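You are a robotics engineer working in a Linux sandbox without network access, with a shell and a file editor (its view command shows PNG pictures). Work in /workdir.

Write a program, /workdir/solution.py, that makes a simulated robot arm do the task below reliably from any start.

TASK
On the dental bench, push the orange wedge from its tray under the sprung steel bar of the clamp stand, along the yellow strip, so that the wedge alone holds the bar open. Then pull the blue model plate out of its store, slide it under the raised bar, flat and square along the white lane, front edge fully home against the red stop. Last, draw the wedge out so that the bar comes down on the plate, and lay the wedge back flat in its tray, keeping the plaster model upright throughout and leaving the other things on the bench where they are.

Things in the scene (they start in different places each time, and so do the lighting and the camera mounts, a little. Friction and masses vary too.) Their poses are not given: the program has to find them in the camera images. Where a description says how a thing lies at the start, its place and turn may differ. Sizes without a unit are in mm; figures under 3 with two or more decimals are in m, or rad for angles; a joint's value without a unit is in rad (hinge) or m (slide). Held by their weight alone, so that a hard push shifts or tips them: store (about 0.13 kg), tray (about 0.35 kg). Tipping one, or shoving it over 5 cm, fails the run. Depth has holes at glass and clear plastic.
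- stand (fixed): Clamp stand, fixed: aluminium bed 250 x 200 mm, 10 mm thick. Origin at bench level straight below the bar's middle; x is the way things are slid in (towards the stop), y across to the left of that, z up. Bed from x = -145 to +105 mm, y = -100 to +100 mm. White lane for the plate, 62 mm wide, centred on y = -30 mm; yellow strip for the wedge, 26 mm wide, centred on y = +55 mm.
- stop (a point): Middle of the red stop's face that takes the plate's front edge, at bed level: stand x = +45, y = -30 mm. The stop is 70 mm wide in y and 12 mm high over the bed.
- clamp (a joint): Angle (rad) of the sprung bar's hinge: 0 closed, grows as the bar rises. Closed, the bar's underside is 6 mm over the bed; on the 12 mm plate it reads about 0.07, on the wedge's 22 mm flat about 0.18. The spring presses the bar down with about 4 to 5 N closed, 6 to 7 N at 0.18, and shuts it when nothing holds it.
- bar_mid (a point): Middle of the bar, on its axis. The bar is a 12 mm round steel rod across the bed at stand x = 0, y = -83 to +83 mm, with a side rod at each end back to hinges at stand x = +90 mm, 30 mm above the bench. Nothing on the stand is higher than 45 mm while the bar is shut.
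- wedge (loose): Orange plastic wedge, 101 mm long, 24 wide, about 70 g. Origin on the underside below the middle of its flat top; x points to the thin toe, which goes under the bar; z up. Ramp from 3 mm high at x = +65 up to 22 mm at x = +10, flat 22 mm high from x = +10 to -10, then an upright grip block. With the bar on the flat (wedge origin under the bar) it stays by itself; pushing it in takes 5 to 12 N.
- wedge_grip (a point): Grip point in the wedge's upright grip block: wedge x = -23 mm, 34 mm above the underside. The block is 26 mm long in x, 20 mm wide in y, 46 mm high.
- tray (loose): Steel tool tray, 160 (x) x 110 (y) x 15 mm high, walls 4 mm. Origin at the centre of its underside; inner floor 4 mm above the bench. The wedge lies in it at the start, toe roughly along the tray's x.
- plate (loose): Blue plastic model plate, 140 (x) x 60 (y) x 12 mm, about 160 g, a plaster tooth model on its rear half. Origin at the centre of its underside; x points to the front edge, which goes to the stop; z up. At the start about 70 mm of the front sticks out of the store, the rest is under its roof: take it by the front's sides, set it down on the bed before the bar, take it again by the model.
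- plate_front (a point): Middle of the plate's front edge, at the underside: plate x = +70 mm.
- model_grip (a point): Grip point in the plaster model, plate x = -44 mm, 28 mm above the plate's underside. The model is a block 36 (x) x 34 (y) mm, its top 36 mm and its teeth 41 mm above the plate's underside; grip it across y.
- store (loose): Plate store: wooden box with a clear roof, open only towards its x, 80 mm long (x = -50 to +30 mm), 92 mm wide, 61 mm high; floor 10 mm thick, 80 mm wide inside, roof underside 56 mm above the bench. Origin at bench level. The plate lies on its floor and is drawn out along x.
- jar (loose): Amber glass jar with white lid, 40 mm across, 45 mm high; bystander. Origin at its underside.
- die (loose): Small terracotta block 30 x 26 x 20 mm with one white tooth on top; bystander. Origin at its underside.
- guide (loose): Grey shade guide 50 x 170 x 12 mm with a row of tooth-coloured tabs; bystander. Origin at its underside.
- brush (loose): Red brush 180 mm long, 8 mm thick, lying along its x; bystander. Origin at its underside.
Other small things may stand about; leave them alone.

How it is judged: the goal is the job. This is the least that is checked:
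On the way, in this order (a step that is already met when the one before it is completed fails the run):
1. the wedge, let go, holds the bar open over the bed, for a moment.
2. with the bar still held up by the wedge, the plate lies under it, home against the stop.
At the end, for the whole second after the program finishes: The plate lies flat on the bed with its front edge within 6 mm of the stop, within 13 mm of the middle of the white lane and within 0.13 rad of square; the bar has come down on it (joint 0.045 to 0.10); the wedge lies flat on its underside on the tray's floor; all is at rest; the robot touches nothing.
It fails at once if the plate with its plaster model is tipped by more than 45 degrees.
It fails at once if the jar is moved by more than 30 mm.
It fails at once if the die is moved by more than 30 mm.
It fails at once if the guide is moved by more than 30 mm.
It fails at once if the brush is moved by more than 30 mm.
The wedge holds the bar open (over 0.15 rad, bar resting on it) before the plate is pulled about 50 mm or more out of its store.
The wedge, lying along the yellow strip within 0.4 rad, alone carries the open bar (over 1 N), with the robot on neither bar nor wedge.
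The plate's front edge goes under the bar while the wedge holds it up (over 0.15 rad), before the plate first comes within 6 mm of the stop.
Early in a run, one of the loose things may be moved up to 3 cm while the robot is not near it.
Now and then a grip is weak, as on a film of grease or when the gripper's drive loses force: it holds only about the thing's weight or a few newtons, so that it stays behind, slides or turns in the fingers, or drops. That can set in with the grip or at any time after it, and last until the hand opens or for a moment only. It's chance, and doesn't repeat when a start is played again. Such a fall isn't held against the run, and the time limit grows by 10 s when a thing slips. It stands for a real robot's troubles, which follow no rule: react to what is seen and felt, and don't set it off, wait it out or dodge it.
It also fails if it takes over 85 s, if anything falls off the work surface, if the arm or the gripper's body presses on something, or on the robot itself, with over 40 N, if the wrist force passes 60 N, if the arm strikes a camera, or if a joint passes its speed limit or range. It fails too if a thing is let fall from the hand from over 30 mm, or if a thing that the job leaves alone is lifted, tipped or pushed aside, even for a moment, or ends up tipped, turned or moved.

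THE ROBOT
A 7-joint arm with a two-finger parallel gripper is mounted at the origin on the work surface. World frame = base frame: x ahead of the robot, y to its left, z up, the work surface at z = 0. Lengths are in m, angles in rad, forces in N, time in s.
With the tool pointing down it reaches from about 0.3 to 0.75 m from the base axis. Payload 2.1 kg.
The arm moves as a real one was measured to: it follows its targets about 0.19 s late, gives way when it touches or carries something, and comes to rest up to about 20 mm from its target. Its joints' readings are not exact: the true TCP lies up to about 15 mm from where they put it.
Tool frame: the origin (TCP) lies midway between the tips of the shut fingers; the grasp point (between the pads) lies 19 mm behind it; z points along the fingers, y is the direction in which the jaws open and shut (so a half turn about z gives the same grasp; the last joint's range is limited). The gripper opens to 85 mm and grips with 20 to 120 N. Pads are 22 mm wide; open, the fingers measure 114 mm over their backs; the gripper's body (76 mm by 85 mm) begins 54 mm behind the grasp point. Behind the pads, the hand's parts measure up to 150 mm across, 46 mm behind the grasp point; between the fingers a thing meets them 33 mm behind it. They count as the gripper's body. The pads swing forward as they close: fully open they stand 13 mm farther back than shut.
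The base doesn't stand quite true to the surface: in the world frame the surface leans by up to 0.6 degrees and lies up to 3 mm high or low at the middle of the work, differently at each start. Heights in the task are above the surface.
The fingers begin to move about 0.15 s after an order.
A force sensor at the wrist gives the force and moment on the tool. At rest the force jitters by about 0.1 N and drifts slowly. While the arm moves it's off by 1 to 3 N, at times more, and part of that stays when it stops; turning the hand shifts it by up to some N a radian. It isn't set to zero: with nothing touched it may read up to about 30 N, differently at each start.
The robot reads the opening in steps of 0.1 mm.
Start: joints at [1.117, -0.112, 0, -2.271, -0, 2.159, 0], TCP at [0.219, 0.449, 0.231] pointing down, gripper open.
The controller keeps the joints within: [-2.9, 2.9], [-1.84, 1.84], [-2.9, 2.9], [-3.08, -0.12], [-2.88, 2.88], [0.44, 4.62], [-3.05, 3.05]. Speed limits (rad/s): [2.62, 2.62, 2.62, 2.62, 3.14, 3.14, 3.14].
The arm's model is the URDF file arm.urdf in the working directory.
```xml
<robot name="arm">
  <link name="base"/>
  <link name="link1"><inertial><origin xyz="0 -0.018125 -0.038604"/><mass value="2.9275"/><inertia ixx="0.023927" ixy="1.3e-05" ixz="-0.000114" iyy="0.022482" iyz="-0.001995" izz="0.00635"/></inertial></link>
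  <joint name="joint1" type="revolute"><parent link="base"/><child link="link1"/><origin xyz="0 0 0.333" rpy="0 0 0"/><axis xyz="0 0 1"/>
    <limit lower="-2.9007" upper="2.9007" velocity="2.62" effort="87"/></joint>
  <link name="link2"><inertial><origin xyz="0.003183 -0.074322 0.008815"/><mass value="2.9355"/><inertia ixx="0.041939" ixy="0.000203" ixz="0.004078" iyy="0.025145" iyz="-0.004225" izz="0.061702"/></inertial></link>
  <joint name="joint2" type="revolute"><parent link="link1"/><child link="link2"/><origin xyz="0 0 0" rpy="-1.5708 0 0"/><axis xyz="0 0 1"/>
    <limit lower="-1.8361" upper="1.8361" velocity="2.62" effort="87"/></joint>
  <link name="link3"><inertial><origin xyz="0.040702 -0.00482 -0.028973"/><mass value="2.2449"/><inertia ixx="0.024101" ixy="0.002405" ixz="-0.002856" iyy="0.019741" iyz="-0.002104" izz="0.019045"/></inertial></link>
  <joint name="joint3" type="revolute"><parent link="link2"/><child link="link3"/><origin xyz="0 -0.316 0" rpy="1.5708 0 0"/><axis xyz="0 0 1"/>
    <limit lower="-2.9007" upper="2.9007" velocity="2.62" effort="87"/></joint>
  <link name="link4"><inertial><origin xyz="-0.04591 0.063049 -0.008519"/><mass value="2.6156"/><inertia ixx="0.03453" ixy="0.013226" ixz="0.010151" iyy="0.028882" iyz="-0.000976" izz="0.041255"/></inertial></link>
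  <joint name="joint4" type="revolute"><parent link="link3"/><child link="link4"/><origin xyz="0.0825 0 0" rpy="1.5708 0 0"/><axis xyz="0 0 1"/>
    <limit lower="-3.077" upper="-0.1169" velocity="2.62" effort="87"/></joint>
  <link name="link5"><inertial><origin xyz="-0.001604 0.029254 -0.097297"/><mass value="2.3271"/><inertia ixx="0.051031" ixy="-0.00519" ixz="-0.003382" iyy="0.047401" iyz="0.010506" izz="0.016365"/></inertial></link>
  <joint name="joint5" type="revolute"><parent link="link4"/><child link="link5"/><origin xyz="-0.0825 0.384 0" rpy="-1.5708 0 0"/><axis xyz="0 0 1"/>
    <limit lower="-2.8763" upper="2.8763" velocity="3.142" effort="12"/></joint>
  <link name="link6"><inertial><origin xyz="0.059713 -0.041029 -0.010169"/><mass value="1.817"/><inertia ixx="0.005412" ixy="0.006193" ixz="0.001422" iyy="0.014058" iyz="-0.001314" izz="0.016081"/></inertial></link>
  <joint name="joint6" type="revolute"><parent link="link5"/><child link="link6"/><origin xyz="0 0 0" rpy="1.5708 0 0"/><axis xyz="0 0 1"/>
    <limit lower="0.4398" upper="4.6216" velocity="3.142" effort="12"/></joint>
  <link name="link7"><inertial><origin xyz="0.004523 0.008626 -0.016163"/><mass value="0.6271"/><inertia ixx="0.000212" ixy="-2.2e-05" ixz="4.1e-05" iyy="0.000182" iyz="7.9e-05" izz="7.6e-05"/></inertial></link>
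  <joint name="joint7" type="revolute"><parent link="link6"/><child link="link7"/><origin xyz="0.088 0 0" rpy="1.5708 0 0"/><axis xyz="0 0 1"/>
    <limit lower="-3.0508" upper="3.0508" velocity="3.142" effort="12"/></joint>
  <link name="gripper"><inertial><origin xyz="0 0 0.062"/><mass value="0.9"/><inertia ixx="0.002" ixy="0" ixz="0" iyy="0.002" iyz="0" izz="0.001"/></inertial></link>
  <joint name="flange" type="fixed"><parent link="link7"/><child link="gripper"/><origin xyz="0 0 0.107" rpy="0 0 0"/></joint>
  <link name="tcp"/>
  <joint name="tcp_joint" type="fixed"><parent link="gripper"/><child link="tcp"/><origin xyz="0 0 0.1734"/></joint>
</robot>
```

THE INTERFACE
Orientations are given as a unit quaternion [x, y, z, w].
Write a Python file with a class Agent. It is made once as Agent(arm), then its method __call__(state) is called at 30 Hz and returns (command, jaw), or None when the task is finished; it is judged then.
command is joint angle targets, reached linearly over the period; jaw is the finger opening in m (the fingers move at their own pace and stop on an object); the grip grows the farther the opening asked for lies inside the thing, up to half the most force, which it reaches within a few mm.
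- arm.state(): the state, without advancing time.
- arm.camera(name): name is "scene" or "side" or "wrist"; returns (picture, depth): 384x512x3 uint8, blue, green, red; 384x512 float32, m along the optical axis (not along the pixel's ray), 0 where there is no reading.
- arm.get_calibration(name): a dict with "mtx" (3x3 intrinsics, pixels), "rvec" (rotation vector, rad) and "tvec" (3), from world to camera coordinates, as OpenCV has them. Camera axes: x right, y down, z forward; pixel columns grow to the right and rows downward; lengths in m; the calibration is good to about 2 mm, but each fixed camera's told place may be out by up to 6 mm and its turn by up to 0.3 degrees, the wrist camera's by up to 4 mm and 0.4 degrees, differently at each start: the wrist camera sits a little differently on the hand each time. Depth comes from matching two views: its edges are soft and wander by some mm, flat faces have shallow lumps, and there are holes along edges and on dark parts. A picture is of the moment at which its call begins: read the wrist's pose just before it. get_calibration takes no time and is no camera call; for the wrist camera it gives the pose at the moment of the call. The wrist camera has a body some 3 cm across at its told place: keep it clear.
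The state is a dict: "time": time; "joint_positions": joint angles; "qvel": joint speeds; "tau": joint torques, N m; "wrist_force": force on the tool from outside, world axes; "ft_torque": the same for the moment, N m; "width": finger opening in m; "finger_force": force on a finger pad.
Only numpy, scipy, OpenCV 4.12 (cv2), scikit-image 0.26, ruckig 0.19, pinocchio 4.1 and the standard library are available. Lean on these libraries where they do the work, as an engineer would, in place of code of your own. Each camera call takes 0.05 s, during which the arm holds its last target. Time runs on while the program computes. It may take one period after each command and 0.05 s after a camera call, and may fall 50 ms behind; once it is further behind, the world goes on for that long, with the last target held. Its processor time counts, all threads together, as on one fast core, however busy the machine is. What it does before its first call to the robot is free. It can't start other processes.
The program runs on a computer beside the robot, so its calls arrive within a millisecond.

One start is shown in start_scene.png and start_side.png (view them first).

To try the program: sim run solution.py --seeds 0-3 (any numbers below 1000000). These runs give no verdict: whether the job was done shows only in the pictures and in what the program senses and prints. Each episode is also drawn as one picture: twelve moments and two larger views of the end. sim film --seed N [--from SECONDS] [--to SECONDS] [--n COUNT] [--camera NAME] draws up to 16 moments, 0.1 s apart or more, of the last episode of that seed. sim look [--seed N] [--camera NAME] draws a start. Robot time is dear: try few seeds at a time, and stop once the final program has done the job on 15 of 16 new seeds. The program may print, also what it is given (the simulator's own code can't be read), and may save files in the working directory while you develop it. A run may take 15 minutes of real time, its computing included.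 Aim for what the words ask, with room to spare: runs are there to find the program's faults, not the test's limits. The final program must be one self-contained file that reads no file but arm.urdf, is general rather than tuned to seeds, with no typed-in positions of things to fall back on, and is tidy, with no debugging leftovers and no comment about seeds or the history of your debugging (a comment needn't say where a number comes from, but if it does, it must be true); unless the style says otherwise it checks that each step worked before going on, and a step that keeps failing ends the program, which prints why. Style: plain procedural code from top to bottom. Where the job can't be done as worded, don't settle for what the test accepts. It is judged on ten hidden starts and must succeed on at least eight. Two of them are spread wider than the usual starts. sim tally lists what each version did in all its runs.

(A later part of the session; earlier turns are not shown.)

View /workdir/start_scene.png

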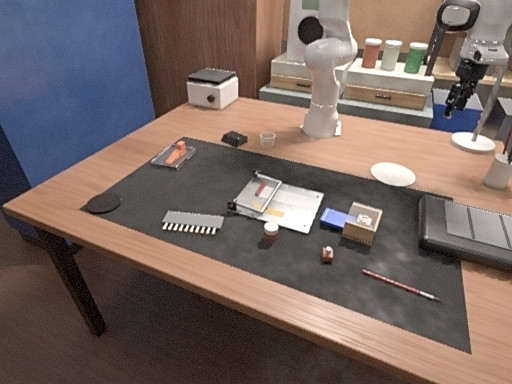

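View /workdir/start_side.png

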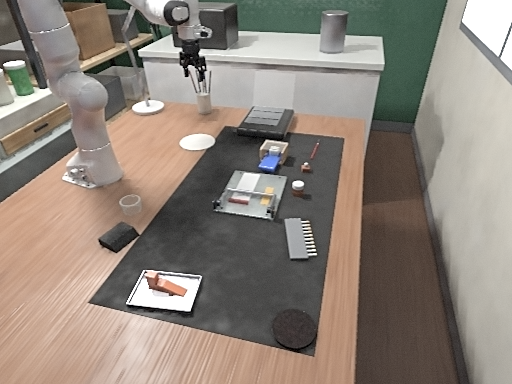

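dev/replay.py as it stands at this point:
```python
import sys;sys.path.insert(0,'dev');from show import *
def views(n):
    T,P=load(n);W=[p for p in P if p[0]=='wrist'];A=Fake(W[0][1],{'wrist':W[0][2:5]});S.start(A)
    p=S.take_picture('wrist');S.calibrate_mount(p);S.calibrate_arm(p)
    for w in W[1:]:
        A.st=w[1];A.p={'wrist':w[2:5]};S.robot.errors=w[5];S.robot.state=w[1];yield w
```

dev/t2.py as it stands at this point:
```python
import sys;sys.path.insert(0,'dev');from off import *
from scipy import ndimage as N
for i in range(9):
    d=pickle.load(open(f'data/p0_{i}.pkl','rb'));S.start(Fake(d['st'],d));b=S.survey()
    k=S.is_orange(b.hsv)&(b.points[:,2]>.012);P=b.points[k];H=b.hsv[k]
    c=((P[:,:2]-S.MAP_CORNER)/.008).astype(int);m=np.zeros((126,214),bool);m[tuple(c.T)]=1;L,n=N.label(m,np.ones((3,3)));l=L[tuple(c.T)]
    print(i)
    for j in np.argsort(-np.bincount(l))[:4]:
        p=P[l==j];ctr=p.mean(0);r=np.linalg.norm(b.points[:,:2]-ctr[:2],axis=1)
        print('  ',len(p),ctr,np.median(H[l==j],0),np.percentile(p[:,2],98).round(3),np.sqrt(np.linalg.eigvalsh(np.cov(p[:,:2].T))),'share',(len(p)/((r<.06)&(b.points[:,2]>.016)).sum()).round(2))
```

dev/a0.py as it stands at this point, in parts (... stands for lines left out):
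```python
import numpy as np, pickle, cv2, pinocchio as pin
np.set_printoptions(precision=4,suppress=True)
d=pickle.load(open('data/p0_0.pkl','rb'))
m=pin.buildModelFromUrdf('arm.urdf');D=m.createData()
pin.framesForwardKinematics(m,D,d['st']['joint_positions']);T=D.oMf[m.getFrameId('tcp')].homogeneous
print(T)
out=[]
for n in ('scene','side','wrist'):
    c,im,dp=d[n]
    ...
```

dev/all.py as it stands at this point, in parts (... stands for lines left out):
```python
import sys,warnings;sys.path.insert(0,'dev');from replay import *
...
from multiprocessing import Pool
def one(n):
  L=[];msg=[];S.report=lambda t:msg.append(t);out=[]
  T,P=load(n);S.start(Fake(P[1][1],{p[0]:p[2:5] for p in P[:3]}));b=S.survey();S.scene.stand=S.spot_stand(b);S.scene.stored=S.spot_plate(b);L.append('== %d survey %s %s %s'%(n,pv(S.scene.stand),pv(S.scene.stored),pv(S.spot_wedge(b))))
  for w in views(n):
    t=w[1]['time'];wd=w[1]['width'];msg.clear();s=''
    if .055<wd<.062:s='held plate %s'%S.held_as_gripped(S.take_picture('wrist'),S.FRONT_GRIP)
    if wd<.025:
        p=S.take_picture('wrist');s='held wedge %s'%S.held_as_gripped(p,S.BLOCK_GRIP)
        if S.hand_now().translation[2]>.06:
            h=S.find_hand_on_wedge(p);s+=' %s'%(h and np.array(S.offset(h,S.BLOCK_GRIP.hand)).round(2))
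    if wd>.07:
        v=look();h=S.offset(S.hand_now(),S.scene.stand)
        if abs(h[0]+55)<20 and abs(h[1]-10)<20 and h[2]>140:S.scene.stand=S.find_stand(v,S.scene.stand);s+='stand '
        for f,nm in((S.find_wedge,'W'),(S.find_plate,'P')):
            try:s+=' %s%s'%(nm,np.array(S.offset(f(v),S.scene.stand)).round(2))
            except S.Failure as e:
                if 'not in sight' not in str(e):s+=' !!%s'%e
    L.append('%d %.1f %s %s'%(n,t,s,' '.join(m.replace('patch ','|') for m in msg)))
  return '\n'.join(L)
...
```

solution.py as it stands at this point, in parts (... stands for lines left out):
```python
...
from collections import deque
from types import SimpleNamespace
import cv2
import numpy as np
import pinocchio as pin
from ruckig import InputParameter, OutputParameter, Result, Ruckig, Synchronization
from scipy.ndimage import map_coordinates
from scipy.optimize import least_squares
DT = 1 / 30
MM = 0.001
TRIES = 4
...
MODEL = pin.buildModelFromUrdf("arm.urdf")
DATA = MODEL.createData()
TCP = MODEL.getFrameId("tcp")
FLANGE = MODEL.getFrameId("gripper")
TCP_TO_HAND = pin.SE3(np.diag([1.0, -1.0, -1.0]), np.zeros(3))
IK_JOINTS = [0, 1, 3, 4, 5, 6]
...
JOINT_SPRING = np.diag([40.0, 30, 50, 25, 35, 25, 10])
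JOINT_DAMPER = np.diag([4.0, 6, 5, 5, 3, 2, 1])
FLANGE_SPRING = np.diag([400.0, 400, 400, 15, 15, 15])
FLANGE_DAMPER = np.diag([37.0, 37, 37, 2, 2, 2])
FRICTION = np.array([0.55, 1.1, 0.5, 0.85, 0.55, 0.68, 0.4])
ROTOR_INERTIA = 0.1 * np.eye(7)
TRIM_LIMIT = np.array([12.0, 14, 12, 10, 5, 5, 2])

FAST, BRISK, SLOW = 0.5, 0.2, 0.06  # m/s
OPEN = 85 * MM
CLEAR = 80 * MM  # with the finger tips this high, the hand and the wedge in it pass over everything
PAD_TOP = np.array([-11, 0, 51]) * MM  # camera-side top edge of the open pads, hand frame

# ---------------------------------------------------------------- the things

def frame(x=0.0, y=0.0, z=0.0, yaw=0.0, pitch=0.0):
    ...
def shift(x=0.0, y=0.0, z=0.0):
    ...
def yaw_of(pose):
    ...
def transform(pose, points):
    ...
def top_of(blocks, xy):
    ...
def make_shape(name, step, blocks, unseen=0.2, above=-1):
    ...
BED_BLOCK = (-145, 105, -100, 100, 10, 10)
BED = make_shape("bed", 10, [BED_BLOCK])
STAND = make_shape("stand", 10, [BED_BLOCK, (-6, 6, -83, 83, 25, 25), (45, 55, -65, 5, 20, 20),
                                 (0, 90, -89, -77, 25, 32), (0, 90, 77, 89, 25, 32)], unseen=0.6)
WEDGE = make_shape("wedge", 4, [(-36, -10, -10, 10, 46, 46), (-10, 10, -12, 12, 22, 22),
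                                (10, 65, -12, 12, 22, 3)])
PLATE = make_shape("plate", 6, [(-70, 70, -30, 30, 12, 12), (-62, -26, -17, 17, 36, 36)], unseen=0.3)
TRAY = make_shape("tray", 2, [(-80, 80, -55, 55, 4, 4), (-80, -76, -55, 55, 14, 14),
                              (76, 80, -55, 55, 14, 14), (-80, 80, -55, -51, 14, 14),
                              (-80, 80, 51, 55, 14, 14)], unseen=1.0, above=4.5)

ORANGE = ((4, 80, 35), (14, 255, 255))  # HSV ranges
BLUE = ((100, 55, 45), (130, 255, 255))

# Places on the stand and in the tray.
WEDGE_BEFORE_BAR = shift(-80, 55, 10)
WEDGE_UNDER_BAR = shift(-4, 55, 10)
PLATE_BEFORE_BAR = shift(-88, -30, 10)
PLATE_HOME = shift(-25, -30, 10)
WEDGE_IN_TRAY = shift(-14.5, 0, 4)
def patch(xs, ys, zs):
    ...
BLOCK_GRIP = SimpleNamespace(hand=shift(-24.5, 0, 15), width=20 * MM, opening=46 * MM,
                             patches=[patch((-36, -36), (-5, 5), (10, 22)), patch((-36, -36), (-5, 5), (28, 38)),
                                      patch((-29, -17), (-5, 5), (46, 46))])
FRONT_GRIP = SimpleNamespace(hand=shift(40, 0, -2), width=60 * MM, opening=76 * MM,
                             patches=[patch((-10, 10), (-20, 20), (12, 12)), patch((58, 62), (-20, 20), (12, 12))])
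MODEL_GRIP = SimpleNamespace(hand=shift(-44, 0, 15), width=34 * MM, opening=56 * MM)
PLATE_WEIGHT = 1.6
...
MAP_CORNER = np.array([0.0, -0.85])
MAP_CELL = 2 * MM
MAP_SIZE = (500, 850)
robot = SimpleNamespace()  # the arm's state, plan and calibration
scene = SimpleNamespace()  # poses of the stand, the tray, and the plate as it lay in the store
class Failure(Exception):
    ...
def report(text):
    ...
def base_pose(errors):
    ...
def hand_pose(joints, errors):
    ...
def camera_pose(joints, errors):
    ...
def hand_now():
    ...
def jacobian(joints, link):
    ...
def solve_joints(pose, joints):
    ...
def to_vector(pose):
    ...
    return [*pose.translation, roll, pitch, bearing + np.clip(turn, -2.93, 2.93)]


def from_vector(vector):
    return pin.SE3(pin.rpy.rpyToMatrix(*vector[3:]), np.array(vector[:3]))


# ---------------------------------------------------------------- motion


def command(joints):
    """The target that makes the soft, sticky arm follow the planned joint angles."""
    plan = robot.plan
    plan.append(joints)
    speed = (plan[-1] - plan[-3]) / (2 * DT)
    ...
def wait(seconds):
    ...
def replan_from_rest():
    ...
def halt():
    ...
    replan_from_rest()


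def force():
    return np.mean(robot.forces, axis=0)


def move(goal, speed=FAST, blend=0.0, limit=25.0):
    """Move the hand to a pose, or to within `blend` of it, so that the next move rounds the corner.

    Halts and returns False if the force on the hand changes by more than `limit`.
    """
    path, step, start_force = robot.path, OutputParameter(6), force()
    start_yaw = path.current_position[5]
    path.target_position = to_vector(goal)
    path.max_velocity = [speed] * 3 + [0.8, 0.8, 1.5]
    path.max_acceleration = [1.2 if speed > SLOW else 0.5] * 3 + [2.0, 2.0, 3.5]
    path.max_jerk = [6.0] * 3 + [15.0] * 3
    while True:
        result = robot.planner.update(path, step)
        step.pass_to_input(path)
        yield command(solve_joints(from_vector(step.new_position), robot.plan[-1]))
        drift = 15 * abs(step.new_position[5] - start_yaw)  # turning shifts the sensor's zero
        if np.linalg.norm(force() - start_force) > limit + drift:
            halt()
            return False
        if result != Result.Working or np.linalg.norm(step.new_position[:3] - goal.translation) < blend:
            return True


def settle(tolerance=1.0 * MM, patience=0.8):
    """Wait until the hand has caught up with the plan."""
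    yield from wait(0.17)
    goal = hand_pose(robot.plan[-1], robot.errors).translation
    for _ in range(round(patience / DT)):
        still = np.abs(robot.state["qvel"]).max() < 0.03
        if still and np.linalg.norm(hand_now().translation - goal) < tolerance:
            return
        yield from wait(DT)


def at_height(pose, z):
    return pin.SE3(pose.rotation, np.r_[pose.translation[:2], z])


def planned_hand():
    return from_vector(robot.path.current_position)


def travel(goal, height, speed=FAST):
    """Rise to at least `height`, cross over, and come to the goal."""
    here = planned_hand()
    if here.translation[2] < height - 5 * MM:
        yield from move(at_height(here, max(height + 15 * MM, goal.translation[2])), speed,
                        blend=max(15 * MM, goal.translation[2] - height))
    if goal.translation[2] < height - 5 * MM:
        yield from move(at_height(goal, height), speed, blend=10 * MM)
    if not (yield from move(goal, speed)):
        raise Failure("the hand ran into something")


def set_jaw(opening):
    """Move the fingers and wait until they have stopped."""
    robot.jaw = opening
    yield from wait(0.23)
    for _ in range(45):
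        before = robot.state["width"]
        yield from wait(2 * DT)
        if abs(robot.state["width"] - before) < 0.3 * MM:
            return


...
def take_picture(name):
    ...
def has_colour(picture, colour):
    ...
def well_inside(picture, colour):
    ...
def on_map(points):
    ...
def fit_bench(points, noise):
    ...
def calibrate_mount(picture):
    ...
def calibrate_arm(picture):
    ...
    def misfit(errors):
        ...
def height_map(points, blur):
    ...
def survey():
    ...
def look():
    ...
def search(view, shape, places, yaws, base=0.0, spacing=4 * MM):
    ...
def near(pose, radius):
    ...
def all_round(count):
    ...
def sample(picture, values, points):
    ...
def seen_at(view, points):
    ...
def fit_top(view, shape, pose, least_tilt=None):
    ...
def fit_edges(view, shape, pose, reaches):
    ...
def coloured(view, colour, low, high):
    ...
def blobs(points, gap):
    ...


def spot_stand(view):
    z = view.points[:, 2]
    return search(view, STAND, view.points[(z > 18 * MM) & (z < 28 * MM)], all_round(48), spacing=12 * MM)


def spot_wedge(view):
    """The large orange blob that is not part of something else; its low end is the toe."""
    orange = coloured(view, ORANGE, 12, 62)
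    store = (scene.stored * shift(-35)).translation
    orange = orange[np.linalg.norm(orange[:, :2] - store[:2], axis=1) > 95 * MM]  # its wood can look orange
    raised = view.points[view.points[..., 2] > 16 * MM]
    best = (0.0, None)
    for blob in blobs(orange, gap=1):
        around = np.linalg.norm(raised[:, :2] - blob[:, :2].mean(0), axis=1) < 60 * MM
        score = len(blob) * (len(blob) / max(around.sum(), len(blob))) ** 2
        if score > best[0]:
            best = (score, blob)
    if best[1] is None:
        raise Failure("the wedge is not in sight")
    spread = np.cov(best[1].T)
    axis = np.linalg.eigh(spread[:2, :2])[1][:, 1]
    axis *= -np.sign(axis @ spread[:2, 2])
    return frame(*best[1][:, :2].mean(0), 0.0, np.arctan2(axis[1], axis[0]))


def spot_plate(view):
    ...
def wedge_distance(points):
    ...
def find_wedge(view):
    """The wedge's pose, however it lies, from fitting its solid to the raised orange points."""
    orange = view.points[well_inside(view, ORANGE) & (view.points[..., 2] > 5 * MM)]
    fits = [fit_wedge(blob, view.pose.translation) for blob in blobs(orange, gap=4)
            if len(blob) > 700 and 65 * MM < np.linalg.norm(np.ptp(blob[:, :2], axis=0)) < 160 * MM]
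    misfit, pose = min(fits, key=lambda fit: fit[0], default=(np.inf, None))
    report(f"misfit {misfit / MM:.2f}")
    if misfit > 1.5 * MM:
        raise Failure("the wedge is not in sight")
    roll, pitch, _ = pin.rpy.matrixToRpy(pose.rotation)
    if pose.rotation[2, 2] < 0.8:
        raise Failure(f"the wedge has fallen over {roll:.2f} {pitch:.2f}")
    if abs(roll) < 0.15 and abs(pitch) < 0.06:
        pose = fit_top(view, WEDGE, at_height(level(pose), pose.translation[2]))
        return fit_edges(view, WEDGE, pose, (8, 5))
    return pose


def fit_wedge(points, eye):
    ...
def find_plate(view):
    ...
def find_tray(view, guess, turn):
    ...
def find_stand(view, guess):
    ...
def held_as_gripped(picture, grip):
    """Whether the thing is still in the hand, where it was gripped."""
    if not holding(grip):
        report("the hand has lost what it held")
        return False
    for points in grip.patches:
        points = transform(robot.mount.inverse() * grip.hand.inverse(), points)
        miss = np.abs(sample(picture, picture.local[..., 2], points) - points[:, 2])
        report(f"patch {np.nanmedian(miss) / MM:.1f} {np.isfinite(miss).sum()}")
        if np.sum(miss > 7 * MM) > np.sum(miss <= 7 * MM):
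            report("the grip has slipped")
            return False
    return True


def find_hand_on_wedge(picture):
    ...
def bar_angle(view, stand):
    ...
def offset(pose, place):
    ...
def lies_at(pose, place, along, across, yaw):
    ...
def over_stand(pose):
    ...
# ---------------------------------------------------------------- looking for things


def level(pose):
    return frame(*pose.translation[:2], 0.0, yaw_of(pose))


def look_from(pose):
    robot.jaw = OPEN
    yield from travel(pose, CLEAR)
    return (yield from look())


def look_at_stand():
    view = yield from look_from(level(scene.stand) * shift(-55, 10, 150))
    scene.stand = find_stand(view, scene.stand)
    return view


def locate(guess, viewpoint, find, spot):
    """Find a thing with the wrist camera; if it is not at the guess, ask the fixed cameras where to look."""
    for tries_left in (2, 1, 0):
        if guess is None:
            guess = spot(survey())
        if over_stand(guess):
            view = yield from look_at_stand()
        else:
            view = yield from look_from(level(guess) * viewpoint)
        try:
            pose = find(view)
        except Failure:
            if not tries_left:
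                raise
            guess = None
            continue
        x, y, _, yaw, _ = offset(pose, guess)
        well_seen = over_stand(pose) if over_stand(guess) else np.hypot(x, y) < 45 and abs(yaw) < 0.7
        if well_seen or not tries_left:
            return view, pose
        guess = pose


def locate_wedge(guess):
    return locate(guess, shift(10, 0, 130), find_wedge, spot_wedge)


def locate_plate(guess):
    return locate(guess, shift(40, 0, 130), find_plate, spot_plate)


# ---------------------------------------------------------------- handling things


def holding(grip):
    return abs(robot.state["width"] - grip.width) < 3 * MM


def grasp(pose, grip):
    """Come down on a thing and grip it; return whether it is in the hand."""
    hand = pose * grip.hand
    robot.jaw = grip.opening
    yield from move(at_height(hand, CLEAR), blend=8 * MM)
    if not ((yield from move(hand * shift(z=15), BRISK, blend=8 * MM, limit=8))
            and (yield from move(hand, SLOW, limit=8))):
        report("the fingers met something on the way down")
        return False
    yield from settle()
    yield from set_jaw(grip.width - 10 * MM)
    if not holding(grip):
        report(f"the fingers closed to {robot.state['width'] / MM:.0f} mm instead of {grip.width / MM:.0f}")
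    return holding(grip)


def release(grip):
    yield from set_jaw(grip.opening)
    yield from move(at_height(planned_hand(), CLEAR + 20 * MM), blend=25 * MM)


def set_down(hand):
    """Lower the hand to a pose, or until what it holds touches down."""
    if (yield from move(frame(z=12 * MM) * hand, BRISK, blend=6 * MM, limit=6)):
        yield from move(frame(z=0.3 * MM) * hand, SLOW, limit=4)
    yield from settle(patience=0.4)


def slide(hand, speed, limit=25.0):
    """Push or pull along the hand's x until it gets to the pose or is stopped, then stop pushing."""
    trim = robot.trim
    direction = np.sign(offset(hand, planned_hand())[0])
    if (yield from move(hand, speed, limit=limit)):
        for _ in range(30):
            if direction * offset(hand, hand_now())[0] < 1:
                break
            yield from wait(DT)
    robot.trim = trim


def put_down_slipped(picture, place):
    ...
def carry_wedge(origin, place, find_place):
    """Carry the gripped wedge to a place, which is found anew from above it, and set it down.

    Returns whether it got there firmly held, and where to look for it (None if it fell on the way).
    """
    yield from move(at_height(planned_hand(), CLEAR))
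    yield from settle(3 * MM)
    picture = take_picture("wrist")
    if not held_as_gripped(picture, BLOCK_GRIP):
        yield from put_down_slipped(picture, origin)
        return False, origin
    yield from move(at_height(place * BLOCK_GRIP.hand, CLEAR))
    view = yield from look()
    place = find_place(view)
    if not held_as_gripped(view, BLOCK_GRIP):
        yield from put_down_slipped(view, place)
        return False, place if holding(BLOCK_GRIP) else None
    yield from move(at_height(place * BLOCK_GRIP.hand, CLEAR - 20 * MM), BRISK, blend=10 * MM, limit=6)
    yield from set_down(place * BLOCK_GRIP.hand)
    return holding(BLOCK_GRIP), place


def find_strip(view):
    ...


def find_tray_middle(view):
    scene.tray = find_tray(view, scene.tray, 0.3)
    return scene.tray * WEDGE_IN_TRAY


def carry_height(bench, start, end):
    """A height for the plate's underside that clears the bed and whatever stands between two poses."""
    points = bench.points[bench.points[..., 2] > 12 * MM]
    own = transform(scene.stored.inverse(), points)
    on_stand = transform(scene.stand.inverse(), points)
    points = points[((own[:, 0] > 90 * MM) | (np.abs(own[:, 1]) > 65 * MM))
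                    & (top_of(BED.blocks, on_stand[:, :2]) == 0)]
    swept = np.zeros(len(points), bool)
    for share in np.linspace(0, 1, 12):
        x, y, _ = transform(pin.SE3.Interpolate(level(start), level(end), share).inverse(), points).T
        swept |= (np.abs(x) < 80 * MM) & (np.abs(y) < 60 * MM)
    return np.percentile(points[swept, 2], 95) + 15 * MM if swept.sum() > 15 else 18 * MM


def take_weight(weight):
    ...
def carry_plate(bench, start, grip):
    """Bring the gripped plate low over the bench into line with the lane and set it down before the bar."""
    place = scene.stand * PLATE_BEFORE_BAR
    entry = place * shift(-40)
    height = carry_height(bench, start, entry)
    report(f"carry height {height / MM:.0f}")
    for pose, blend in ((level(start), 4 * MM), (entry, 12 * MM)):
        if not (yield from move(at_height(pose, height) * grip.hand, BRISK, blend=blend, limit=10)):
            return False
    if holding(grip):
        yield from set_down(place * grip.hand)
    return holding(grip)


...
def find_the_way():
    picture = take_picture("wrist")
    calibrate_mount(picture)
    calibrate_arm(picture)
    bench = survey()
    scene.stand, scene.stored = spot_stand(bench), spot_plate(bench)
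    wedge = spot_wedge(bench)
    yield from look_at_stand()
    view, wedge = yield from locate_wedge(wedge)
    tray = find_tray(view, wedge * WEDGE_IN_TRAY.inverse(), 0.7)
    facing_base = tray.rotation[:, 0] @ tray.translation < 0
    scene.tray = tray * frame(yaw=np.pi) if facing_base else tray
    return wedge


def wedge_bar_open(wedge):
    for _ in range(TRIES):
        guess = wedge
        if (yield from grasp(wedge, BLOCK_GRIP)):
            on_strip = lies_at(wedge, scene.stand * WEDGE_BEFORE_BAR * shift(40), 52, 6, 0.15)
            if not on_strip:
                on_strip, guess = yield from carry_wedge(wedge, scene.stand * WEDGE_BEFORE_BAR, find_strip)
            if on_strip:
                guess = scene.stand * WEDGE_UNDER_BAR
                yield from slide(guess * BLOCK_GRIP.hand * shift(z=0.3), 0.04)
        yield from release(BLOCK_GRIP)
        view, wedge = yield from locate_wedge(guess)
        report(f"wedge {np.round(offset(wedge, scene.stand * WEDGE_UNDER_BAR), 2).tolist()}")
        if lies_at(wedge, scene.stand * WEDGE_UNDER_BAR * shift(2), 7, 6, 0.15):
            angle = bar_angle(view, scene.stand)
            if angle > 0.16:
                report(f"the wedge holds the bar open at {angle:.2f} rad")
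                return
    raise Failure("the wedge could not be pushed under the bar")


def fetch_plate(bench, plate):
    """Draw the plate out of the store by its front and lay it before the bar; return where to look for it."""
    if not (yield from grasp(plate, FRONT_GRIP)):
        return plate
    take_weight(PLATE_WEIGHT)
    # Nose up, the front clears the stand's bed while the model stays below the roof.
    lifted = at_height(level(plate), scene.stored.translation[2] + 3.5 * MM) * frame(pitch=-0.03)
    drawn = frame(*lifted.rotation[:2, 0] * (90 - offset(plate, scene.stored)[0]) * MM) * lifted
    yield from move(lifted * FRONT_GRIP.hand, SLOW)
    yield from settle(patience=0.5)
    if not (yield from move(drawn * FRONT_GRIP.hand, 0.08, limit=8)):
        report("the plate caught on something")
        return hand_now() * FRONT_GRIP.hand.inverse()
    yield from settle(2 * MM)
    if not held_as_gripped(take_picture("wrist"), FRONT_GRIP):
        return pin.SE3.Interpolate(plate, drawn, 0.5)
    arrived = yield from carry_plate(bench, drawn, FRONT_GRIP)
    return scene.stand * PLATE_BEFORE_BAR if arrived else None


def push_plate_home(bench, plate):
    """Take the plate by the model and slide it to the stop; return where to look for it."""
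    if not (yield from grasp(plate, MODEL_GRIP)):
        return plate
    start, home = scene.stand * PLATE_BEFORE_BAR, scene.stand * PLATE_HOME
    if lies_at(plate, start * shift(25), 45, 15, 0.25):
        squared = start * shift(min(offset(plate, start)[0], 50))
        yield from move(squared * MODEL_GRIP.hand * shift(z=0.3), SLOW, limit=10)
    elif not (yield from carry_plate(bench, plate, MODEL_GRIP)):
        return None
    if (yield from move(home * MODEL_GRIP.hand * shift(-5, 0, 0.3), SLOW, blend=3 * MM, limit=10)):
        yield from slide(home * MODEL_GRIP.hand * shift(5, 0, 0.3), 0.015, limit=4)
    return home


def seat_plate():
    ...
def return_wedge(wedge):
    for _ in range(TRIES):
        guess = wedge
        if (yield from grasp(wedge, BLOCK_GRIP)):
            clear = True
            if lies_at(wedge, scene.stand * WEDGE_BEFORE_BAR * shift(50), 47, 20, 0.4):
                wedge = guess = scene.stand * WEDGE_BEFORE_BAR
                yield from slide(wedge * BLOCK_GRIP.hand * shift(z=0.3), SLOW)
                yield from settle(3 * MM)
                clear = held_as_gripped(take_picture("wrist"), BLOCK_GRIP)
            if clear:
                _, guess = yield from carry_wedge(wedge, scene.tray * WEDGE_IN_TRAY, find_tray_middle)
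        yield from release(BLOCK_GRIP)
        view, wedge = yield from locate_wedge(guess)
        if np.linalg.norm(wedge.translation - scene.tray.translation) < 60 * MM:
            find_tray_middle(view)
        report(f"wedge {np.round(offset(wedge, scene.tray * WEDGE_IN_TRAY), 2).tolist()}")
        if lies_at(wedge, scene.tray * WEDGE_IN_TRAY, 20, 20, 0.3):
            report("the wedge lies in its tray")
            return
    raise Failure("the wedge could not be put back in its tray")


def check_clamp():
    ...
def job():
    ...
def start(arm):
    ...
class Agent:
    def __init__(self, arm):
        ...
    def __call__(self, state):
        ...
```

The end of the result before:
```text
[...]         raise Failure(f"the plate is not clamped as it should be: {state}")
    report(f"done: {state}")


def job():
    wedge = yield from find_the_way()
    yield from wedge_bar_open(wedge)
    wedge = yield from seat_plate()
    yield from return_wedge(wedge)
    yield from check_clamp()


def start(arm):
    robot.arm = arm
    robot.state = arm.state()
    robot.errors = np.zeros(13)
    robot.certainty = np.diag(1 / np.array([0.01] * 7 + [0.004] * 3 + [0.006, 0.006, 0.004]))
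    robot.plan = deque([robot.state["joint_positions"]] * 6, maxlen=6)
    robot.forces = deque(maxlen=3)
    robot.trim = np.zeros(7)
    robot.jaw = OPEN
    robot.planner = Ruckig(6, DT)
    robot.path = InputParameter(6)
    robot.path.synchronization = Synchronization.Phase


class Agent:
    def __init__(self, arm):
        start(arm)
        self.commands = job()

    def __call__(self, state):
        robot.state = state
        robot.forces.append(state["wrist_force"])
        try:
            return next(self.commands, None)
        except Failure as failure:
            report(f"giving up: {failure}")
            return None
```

```bash
cd /workdir; cp solution.py dev/v1.py; python3 - <<'E'
exec(open('dev/ed.py').read())
rep("FAST, BRISK, SLOW","# The controller limits how fast targets may change; the arm keeps up at these joint speeds.\nJOINT_PACE = np.array([0.9, 0.8, 0.9, 0.8, 1.2, 1.2, 1.9])\nFAST, BRISK, SLOW")
rep('''# ---------------------------------------------------------------- motion
''','''def rehearse(start, goal, joints):
    """The least time that a straight move takes at the joints' pace, and the joint angles at its end.

    The time is infinite if the arm cannot make the move.
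    """
    start, way = np.array(start), np.subtract(goal, start)
    count = 1 + int(np.max(np.abs(way) / np.repeat([30 * MM, 0.1], 3)))
    time = 0.0
    for share in np.arange(1, count + 1) / count:
        pose, before = from_vector(start + share * way), joints
        joints = solve_joints(pose, before)
        step = np.abs(joints - before)
        if np.abs(pin.log6(pose.actInv(hand_pose(joints, robot.errors))).vector).max() > 0.002 or step.max() > 0.4:
            return np.inf, joints
        time = max(time, count * np.max(step / JOINT_PACE))
    return time, joints


# ---------------------------------------------------------------- motion
''')
between("def move(goal","def settle",'''def holding(grip):
    return abs(robot.state["width"] - grip.width) < 3 * MM


def holding_firmly(grip):
    return holding(grip) and robot.state["finger_force"] > 12


def move(goal, speed=FAST, blend=0.0, limit=25.0, grip=None):
    """Move the hand to a pose, or to within `blend` of it, so that the next move rounds the corner.

    Halts and returns False if the force on the hand changes by more than `limit`, or if `grip` gives way.
    """
    path, step, start_force = robot.path, OutputParameter(6), force()
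    start = path.current_position
    path.target_position = to_vector(goal)
    least_time, _ = rehearse(start, path.target_position, robot.plan[-1])
    if least_time == np.inf:
        raise Failure(f"the arm cannot reach {np.round(goal.translation, 2)}")
    speeds = np.array([speed] * 3 + [0.8, 0.8, 1.5])
    time = np.max(np.abs(np.subtract(path.target_position, start)) / speeds)
    pace = np.clip((time + DT) / (least_time + DT), 0.1, 1)
    path.max_velocity = list(pace * speeds)
    path.max_acceleration = [max(pace, 0.5) * a for a in [1.2 if speed > SLOW else 0.5] * 3 + [2.0, 2.0, 3.0]]
    path.max_jerk = [6.0] * 3 + [12.0] * 3
    while True:
        result = robot.planner.update(path, step)
        step.pass_to_input(path)
        yield command(solve_joints(from_vector(step.new_position), robot.plan[-1]))
        drift = 15 * np.linalg.norm(np.subtract(step.new_position, start)[3:])  # turning shifts the sensor's zero
        if np.linalg.norm(force() - start_force) > limit + drift or (grip and not holding_firmly(grip)):
            halt()
            return False
        if result != Result.Working or np.linalg.norm(step.new_position[:3] - goal.translation) < blend:
            return True


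''')
between("def travel(goal","def set_jaw","")
between("def look_from(pose):","def look_at_stand",'''def look_from(pose):
    robot.jaw = OPEN
    if not (yield from move(pose)):
        raise Failure("the hand ran into something")
    return (yield from look())


''')
rep('''def holding(grip):
    return abs(robot.state["width"] - grip.width) < 3 * MM


def grasp(''','def grasp(')
rep('''    if not holding(grip):
        report(f"the fingers closed to {robot.state['width'] / MM:.0f} mm instead of {grip.width / MM:.0f}")
    return holding(grip)''','''    if not holding_firmly(grip):
        report(f"poor grip: {robot.state['width'] / MM:.0f} mm wide, {robot.state['finger_force']:.0f} N")
    return holding_firmly(grip)''')
rep("CLEAR + 20 * MM), blend=25 * MM)","CLEAR + 25 * MM), blend=20 * MM)")
rep("def slide(hand, speed, limit=25.0):","def slide(hand, grip, speed, limit=25.0):")
rep("move(hand, speed, limit=limit)","move(hand, speed, limit=limit, grip=grip)")
rep("shift(z=0.3), 0.04)","shift(z=0.3), BLOCK_GRIP, 0.04)")
rep("shift(z=0.3), SLOW)\n                yield from settle(3","shift(z=0.3), BLOCK_GRIP, SLOW)\n                yield from settle(3")
rep("0.3), 0.015, limit=4)","0.3), MODEL_GRIP, 0.015, limit=4)")
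rep("SLOW, blend=3 * MM, limit=10)):","SLOW, 3 * MM, limit=10, grip=MODEL_GRIP)):")
rep("    yield from move(at_height(planned_hand(), CLEAR))\n","    yield from move(at_height(planned_hand(), CLEAR), grip=BLOCK_GRIP)\n")
rep('''0.08, limit=8)):
        report("the plate caught on something")''','''0.08, limit=8, grip=FRONT_GRIP)):
        report("the plate caught on something, or the grip gave way")''')
rep('''    if not holding(grip):
        report("the hand has lost what it held")''','''    if not holding_firmly(grip):
        report("the grip has given way")''')
rep('''BRISK, blend=blend, limit=10)):
            return False''','''BRISK, blend=blend, limit=10)):
            yield from set_down(at_height(planned_hand(), grip.hand.translation[2]))
            return False''')
rep("    return holding(BLOCK_GRIP), place\n","    return holding_firmly(BLOCK_GRIP), place\n")
# survey
rep("ORANGE = ((4, 80, 35), (14, 255, 255))  # HSV ranges\n","# Colours as HSV ranges. From afar glare pales the wedge, and the dark rims of things pass for it.\nORANGE = ((4, 60, 35), (14, 255, 255))\nORANGE_FROM_AFAR = ((3, 45, 100), (14, 255, 255))\n")
between("def spot_wedge(view):","    spread = np.cov",'''def spot_wedge(view, ruled_out):
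    """The large orange blob within reach that is not part of something else; its low end is the toe."""
    orange = coloured(view, ORANGE_FROM_AFAR, 12, 62)
    orange = orange[np.abs(np.linalg.norm(orange[:, :2], axis=1) - 0.54) < 0.28]
    store = scene.stored * shift(-35)  # its wood can look orange
    for pose in [store, *ruled_out]:
        orange = orange[np.linalg.norm(orange[:, :2] - pose.translation[:2], axis=1) > 95 * MM]
    raised = view.points[view.points[..., 2] > 16 * MM]
    best = (0.0, None)
    for blob in blobs(orange, gap=1):
        around = np.linalg.norm(raised[:, :2] - blob[:, :2].mean(0), axis=1) < 60 * MM
        share = min(len(blob) / (around.sum() + 1), 1)
        score = len(blob) * share**2 * np.std(blob[:, :2], axis=0).sum()
        if score > best[0]:
            best = (score, blob)
    if best[1] is None:
        raise Failure("the wedge is not in sight")
''')
rep("wedge = spot_wedge(bench)","wedge = spot_wedge(bench, [])")
between("def locate(guess","# ---------------------------------------------------------------- handling",'''def locate(guess, viewpoint, find, spot):
    """Find a thing with the wrist camera; if it is not at the guess, ask the fixed cameras where to look."""
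    ruled_out, spotted = [], guess is None
    for tries_left in (3, 2, 1, 0):
        if guess is None:
            guess = spot(survey(), ruled_out)
        if over_stand(guess):
            view = yield from look_at_stand()
        else:
            view = yield from look_from(level(guess) * viewpoint)
        try:
            pose = find(view)
        except Failure:
            if not tries_left:
                raise
            if spotted:
                ruled_out.append(guess)
            guess, spotted = None, True
            continue
        x, y, _, yaw, _ = offset(level(pose), level(guess))
        well_seen = over_stand(pose) if over_stand(guess) else np.hypot(x, y) < 45
        if well_seen or not tries_left:
            return view, pose
        guess = at_height(frame(*pose.translation, yaw_of(guess) if abs(yaw) > 1 else yaw_of(pose)), 0.0)


def locate_wedge(guess):
    return locate(guess, shift(10, 0, 130), find_wedge, spot_wedge)


def locate_plate(guess):
    return locate(guess, shift(40, 0, 130), find_plate, lambda view, _: spot_plate(view))


''')
rep('''    if pose.rotation[2, 2] < 0.8:
        raise Failure(f"the wedge has fallen over {roll:.2f} {pitch:.2f}")
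''','')
rep('''def carry_height(''','''def righting_grips(wedge):
    """Grips on the block of a fallen wedge, with the hand leaning halfway between lying and upright."""
    up = wedge.rotation[2]
    if abs(up[1]) > 0.6:
        side = np.sign(up[1])
        hand, width = from_vector([-23 * MM, -side * MM, 33 * MM, -side * 0.78, 0, 0]), 26 * MM
        turns = (side * np.pi / 2, -side * np.pi / 2)
    elif up[2] > -0.4:
        hand, width = shift(-26, 0, 26) * frame(pitch=np.arctan2(up[0], up[2]) / 2), 20 * MM
        turns = (np.pi, 0) if up[0] < 0 else (0, np.pi)
    else:
        raise Failure("the wedge lies upside down")
    # The first grip has the wrist camera on the high side while the wedge lies.
    return [SimpleNamespace(hand=hand * frame(yaw=turn), width=width, opening=width + 24 * MM) for turn in turns]


def plan_righting(wedge):
    """The grip and the place in the tray with which the arm can best stand a fallen wedge up."""
    best = (np.inf, None, None)
    for penalty, grip in zip((0, 10), righting_grips(wedge)):
        for turn in (0, np.pi):
            place = scene.tray * frame(yaw=turn) * WEDGE_IN_TRAY
            pick, put = wedge * grip.hand, place * grip.hand
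            cost, start, joints = penalty, robot.path.current_position, robot.plan[-1]
            for pose in (at_height(pick, CLEAR), pick, at_height(pick, HIGH), at_height(put, HIGH), put):
                goal = to_vector(pose)
                time, joints = rehearse(start, goal, joints)
                cost, start = cost + time + 100 * abs(offset(from_vector(goal), pose)[3]), goal
            if cost < best[0]:
                best = (cost, grip, place)
    if best[1] is None:
        raise Failure("the arm cannot reach the fallen wedge in a way that stands it up")
    return best[1:]


def locate_upright_wedge(guess):
    """Find the wedge; if it has fallen over, stand it up in the tray first."""
    for _ in range(TRIES):
        view, wedge = yield from locate_wedge(guess)
        if wedge.rotation[2, 2] > 0.8:
            return view, wedge
        report("the wedge has fallen over")
        grip, place = plan_righting(wedge)
        guess = wedge
        if (yield from grasp(wedge, grip)):
            yield from move(at_height(planned_hand(), HIGH), blend=20 * MM)
            yield from move(at_height(place * grip.hand, HIGH), blend=10 * MM)
            yield from set_down(place * grip.hand)
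            guess = place if holding(grip) else None
        yield from release(grip)
    raise Failure("the wedge could not be stood up")


def carry_height(''')
rep("PAD_TOP =","HIGH = 110 * MM  # the same for a leaning hand\nPAD_TOP =")
rep("        view, wedge = yield from locate_wedge(guess)\n        report(","        view, wedge = yield from locate_upright_wedge(guess)\n        report(")
rep("        view, wedge = yield from locate_wedge(guess)\n        if np.linalg","        view, wedge = yield from locate_upright_wedge(guess)\n        if np.linalg")
rep("        if lies_at(wedge, scene.tray * WEDGE_IN_TRAY, 20, 20, 0.3):","        if any(lies_at(wedge, scene.tray * frame(yaw=turn) * WEDGE_IN_TRAY, 20, 20, 0.3) for turn in (0, np.pi)):")
save()
E
sed -i 's/S.spot_wedge(b)/S.spot_wedge(b,[])/' dev/all.py
cat > dev/t12.py <<'E'
import sys,glob;sys.path.insert(0,'dev');from replay import *
L=[('p%d'%i,pickle.load(open(f'data/p0_{i}.pkl','rb'))) for i in range(9)]
for n in list(range(7,23)):
    T,P=load(n);d={p[0]:p[2:5] for p in P[:3]};d['st']=P[0][1];L.append((n,d))
for n,d in L:
    S.start(Fake(d['st'],d));b=S.survey();S.scene.stored=S.spot_plate(b);w=S.spot_wedge(b,[])
    o=S.coloured(b,S.ORANGE_FROM_AFAR,12,62);o=o[abs(np.linalg.norm(o[:,:2],axis=1)-.54)<.28];o=o[np.linalg.norm(o[:,:2]-(S.scene.stored*S.shift(-35)).translation[:2],axis=1)>.095];raised=b.points[b.points[:,2]>.016]
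    sc=sorted([len(bl)*min(1,len(bl)/(1+(np.linalg.norm(raised[:,:2]-bl[:,:2].mean(0),axis=1)<.06).sum()))**2*np.std(bl[:,:2],axis=0).sum() for bl in S.blobs(o,1)])[::-1]
    print(n,pv(w),np.array(sc[:3]))
    if n==17:
        S.scene.stand=S.spot_stand(b);pts=b.points[b.points[:,2]>.012];st=S.scene.stored*S.shift(90);en=S.scene.stand*S.PLATE_BEFORE_BAR*S.shift(-40);print('  h',S.carry_height(b,st,en))
        own=S.transform(S.scene.stored.inverse(),pts);k=(own[:,0]>.06)&(own[:,0]<.3)&(abs(own[:,1])<.09);print(np.histogram(own[k,0],np.arange(.06,.3,.02))[0],own[k][own[k,0]>.09][:8])
E
OMP_NUM_THREADS=1 python3 dev/t12.py
cat > dev/t13.py <<'E'
import sys;sys.path.insert(0,'dev');from replay import *
d=pickle.load(open('data/p0_0.pkl','rb'));S.start(Fake(d['st'],d));rng=np.random.default_rng(0);ok=[];t0=time.time()
for i in range(150):
    x,y=rng.uniform(.38,.62),rng.uniform(-.42,.05);yaw=rng.uniform(-2.3,.5);k=rng.choice(3,p=(.45,.45,.1))
    w=S.from_vector([x,y,.012,(1.57,-1.57,0)[k],(0,0,-1.5)[k],yaw]);S.scene.tray=S.frame(rng.uniform(.38,.58),rng.uniform(-.45,-.3),0,rng.uniform(-.4,.4))
    q=d['st']['joint_positions'];v0=S.to_vector(S.hand_pose(q,S.robot.errors));v=S.to_vector(S.frame(x,y,.13,yaw));tt,q=S.rehearse(v0,v,q);S.robot.plan.append(q);S.replan_from_rest()
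    try:
        g,p=S.plan_righting(w);cam=(w*g.hand).act(np.array([-.083,0,.143]))[2];ok.append((1,cam>.1,k))
    except S.Failure:ok.append((0,0,k))
ok=np.array(ok);print([ok[ok[:,2]==k,:2].mean(0) for k in range(3)],(time.time()-t0)/150)
E
python3 dev/t13.py
```

```text
p0 [159.713 652.962   0.     -2.887] [20.165 18.438  0.153]
p1 [ 400.901 -293.637    0.      -0.01 ] [15.464 12.365  1.877]
p2 [ 459.417 -436.366    0.       0.062] [19.043  6.197  4.684]
p3 [ 540.708 -407.5      0.       0.133] [20.972  2.86   2.315]
p4 [ 550.939 -396.255    0.       0.243] [18.235  3.291  2.506]
p5 [ 431.458 -295.556    0.       0.191] [15.6   14.42   2.646]
p6 [ 522.137 -280.355    0.       0.186] [17.539  9.805  2.264]
p7 [ 514.795 -335.018    0.       3.038] [18.289  2.668  2.038]
p8 [ 428.055 -400.579    0.       0.01 ] [17.954  4.529  2.423]
7 [ 514.912 -279.578    0.       0.01 ] [21.135  5.189  3.574]
8 [ 354.534 -377.407    0.      -0.135] [22.586  2.779  2.218]
9 [167.638 655.707   0.     -2.852] [15.464  9.264  1.212]
10 [ 602.657 -350.528    0.       0.197] [18.261  4.686  4.371]
11 [ 564.176 -340.265    0.       0.155] [20.663  7.323  2.841]
12 [ 452.612 -492.142    0.       0.398] [25.043  4.294  0.434]
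13 [ 344.432 -290.719    0.       0.037] [15.628  7.284  2.925]
14 [ 340.222 -399.82     0.      -0.461] [18.958 12.335  1.497]
15 [168.782 655.064   0.     -2.655] [15.052  9.283  2.881]
16 [ 514.912 -279.578    0.       0.01 ] [21.135  5.189  3.574]
17 [ 603.513 -351.176    0.       0.261] [20.252  4.096  2.771]
  h 0.018000000000000002
[57  1  0  0  0  0  0  0  0  0  1] [[0.3   0.04  0.002]
 [0.3   0.052 0.003]
 [0.297 0.048 0.003]
 [0.295 0.062 0.005]
 [0.294 0.058 0.004]
 [0.292 0.055 0.003]
 [0.289 0.053 0.004]
 [0.286 0.05  0.004]]
18 [ 354.534 -377.407    0.      -0.135] [22.586  2.779  2.218]
19 [ 564.176 -340.265    0.       0.155] [20.663  7.323  2.841]
20 [ 452.612 -492.142    0.       0.398] [25.043  4.294  0.434]
21 [ 344.432 -290.719    0.       0.037] [15.628  7.284  2.925]
22 [ 340.222 -399.82     0.      -0.461] [18.958 12.335  1.497]
[array([0.794, 0.254]), array([0.789, 0.169]), array([0.938, 0.312])] 0.15735506852467854
```

```bash
cd /workdir; python3 - <<'E'
exec(open('dev/ed.py').read())
rep("ORANGE_FROM_AFAR, 12, 62)","ORANGE_FROM_AFAR, 16, 62)")
rep("turns = (side * np.pi / 2, -side * np.pi / 2)","turns = (-side * np.pi / 2, side * np.pi / 2)")
rep("if up[0] < 0 else","if up[0] > 0 else")
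save()
E
sed -i 's/AFAR,12,62/AFAR,16,62/; /if n==17/,$d' dev/t12.py; cat >> dev/t12.py <<'E'
T,P=load(17);F=[p for p in P if p[0]!='wrist'][2:4];S.start(Fake(F[0][1],{p[0]:p[2:5] for p in F}));b=S.survey();S.scene.stand=S.spot_stand(b);S.scene.stored=S.spot_plate(b)
pts=b.points[b.points[:,2]>.012];own=S.transform(S.scene.stored.inverse(),pts);k=(own[:,0]>.08)&(own[:,0]<.3)&(abs(own[:,1])<.1);print(pv(S.scene.stored),k.sum(),pts[k][::4])
E
OMP_NUM_THREADS=1 python3 dev/t12.py; python3 dev/t13.py
```

```text
p0 [160.298 653.356   0.     -2.848] [13.996 10.324  0.02 ]
p1 [163.151 652.093   0.     -2.442] [9.232 8.341 0.967]
p2 [ 454.588 -436.202    0.      -0.045] [11.218  4.296  2.732]
p3 [ 533.57  -407.572    0.       0.181] [12.266  2.172  1.592]
p4 [ 548.125 -396.38     0.       0.202] [13.003  1.911  1.814]
p5 [171.024 644.315   0.     -2.722] [10.54   9.513  1.785]
p6 [ 517.458 -280.974    0.       0.158] [11.293  6.559  1.5  ]
p7 [ 520.534 -335.069    0.       3.002] [10.584  1.707  0.569]
p8 [ 422.874 -401.02     0.       0.029] [10.23   1.582  1.302]
7 [ 510.272 -279.261    0.       0.022] [13.615  3.519  1.885]
8 [ 350.855 -377.161    0.      -0.132] [13.764  1.858  1.382]
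9 [168.846 655.497   0.     -2.698] [11.387  4.042  0.519]
10 [ 597.375 -351.833    0.       0.217] [9.9   2.964 2.091]
11 [ 558.622 -340.675    0.       0.171] [13.159  5.518  1.605]
12 [ 446.744 -494.685    0.       0.369] [13.718  2.198  0.134]
13 [ 341.312 -291.627    0.       0.07 ] [9.115 4.464 1.9  ]
14 [ 336.099 -399.571    0.      -0.363] [11.365  8.759  0.439]
15 [169.795 654.508   0.     -2.564] [10.611  4.42   1.044]
16 [ 510.272 -279.261    0.       0.022] [13.615  3.519  1.885]
17 [ 598.341 -352.012    0.       0.243] [11.703  1.948  1.346]
18 [ 350.855 -377.161    0.      -0.132] [13.764  1.858  1.382]
19 [ 558.622 -340.675    0.       0.171] [13.159  5.518  1.605]
20 [ 446.744 -494.685    0.       0.369] [13.718  2.198  0.134]
21 [ 341.312 -291.627    0.       0.07 ] [9.115 4.464 1.9  ]
22 [ 336.099 -399.571    0.      -0.363] [11.365  8.759  0.439]
[402.    264.     10.     -1.571] 41 [[ 0.364 -0.035  0.013]
 [ 0.389  0.178  0.014]
 [ 0.4    0.179  0.018]
 [ 0.411  0.181  0.02 ]
 [ 0.416  0.18   0.015]
 [ 0.359  0.161  0.022]
 [ 0.314  0.134  0.02 ]
 [ 0.327  0.111  0.013]
 [ 0.371  0.097  0.015]
 [ 0.375  0.07   0.023]
 [ 0.365  0.062  0.017]]
[array([0.794, 0.762]), array([0.789, 0.69 ]), array([0.938, 0.812])] 0.14292219638824463
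```

```bash
cd /workdir; cat > dev/t14.py <<'E'
import sys;sys.path.insert(0,'dev');from replay import *
o=[]
for i in (0,5):
  d=pickle.load(open(f'data/p0_{i}.pkl','rb'));S.start(Fake(d['st'],d));r=[]
  for n in ('scene','side'):
    p=S.take_picture(n);c=S.transform(p.pose,p.local);pt,nm=S.fit_bench(c[::3,::3],.004);z=(c-pt)@nm
    m=S.has_colour(p,S.ORANGE_FROM_AFAR)&(z>.012)&(z<.062)&S.on_map(c);im=d[n][1].copy();im[m]=(0,255,0);r.append(im)
    k=m&(np.linalg.norm(c[...,:2]-(.16,.655),axis=-1)<.1);print(n,k.sum(),np.percentile(p.hsv[k],(10,50,90),axis=0).ravel() if k.any() else '')
  o.append(np.hstack(r))
cv2.imwrite('m.png',cv2.resize(np.vstack(o),None,fx=1.7,fy=1.7))
E
python3 dev/t14.py
```

View /workdir/m.png

```text
scene 343 [ 11.  68. 167.  12.  72. 172.  12.  80. 192.]
side 122 [ 12.   59.  157.   12.   65.  162.   13.   73.9 169. ]
scene 345 [ 11.   55.  170.   11.   70.  177.   12.   78.6 205. ]
side 80 [ 10.   45.  160.   11.   49.  168.   12.   61.  198.3]
```

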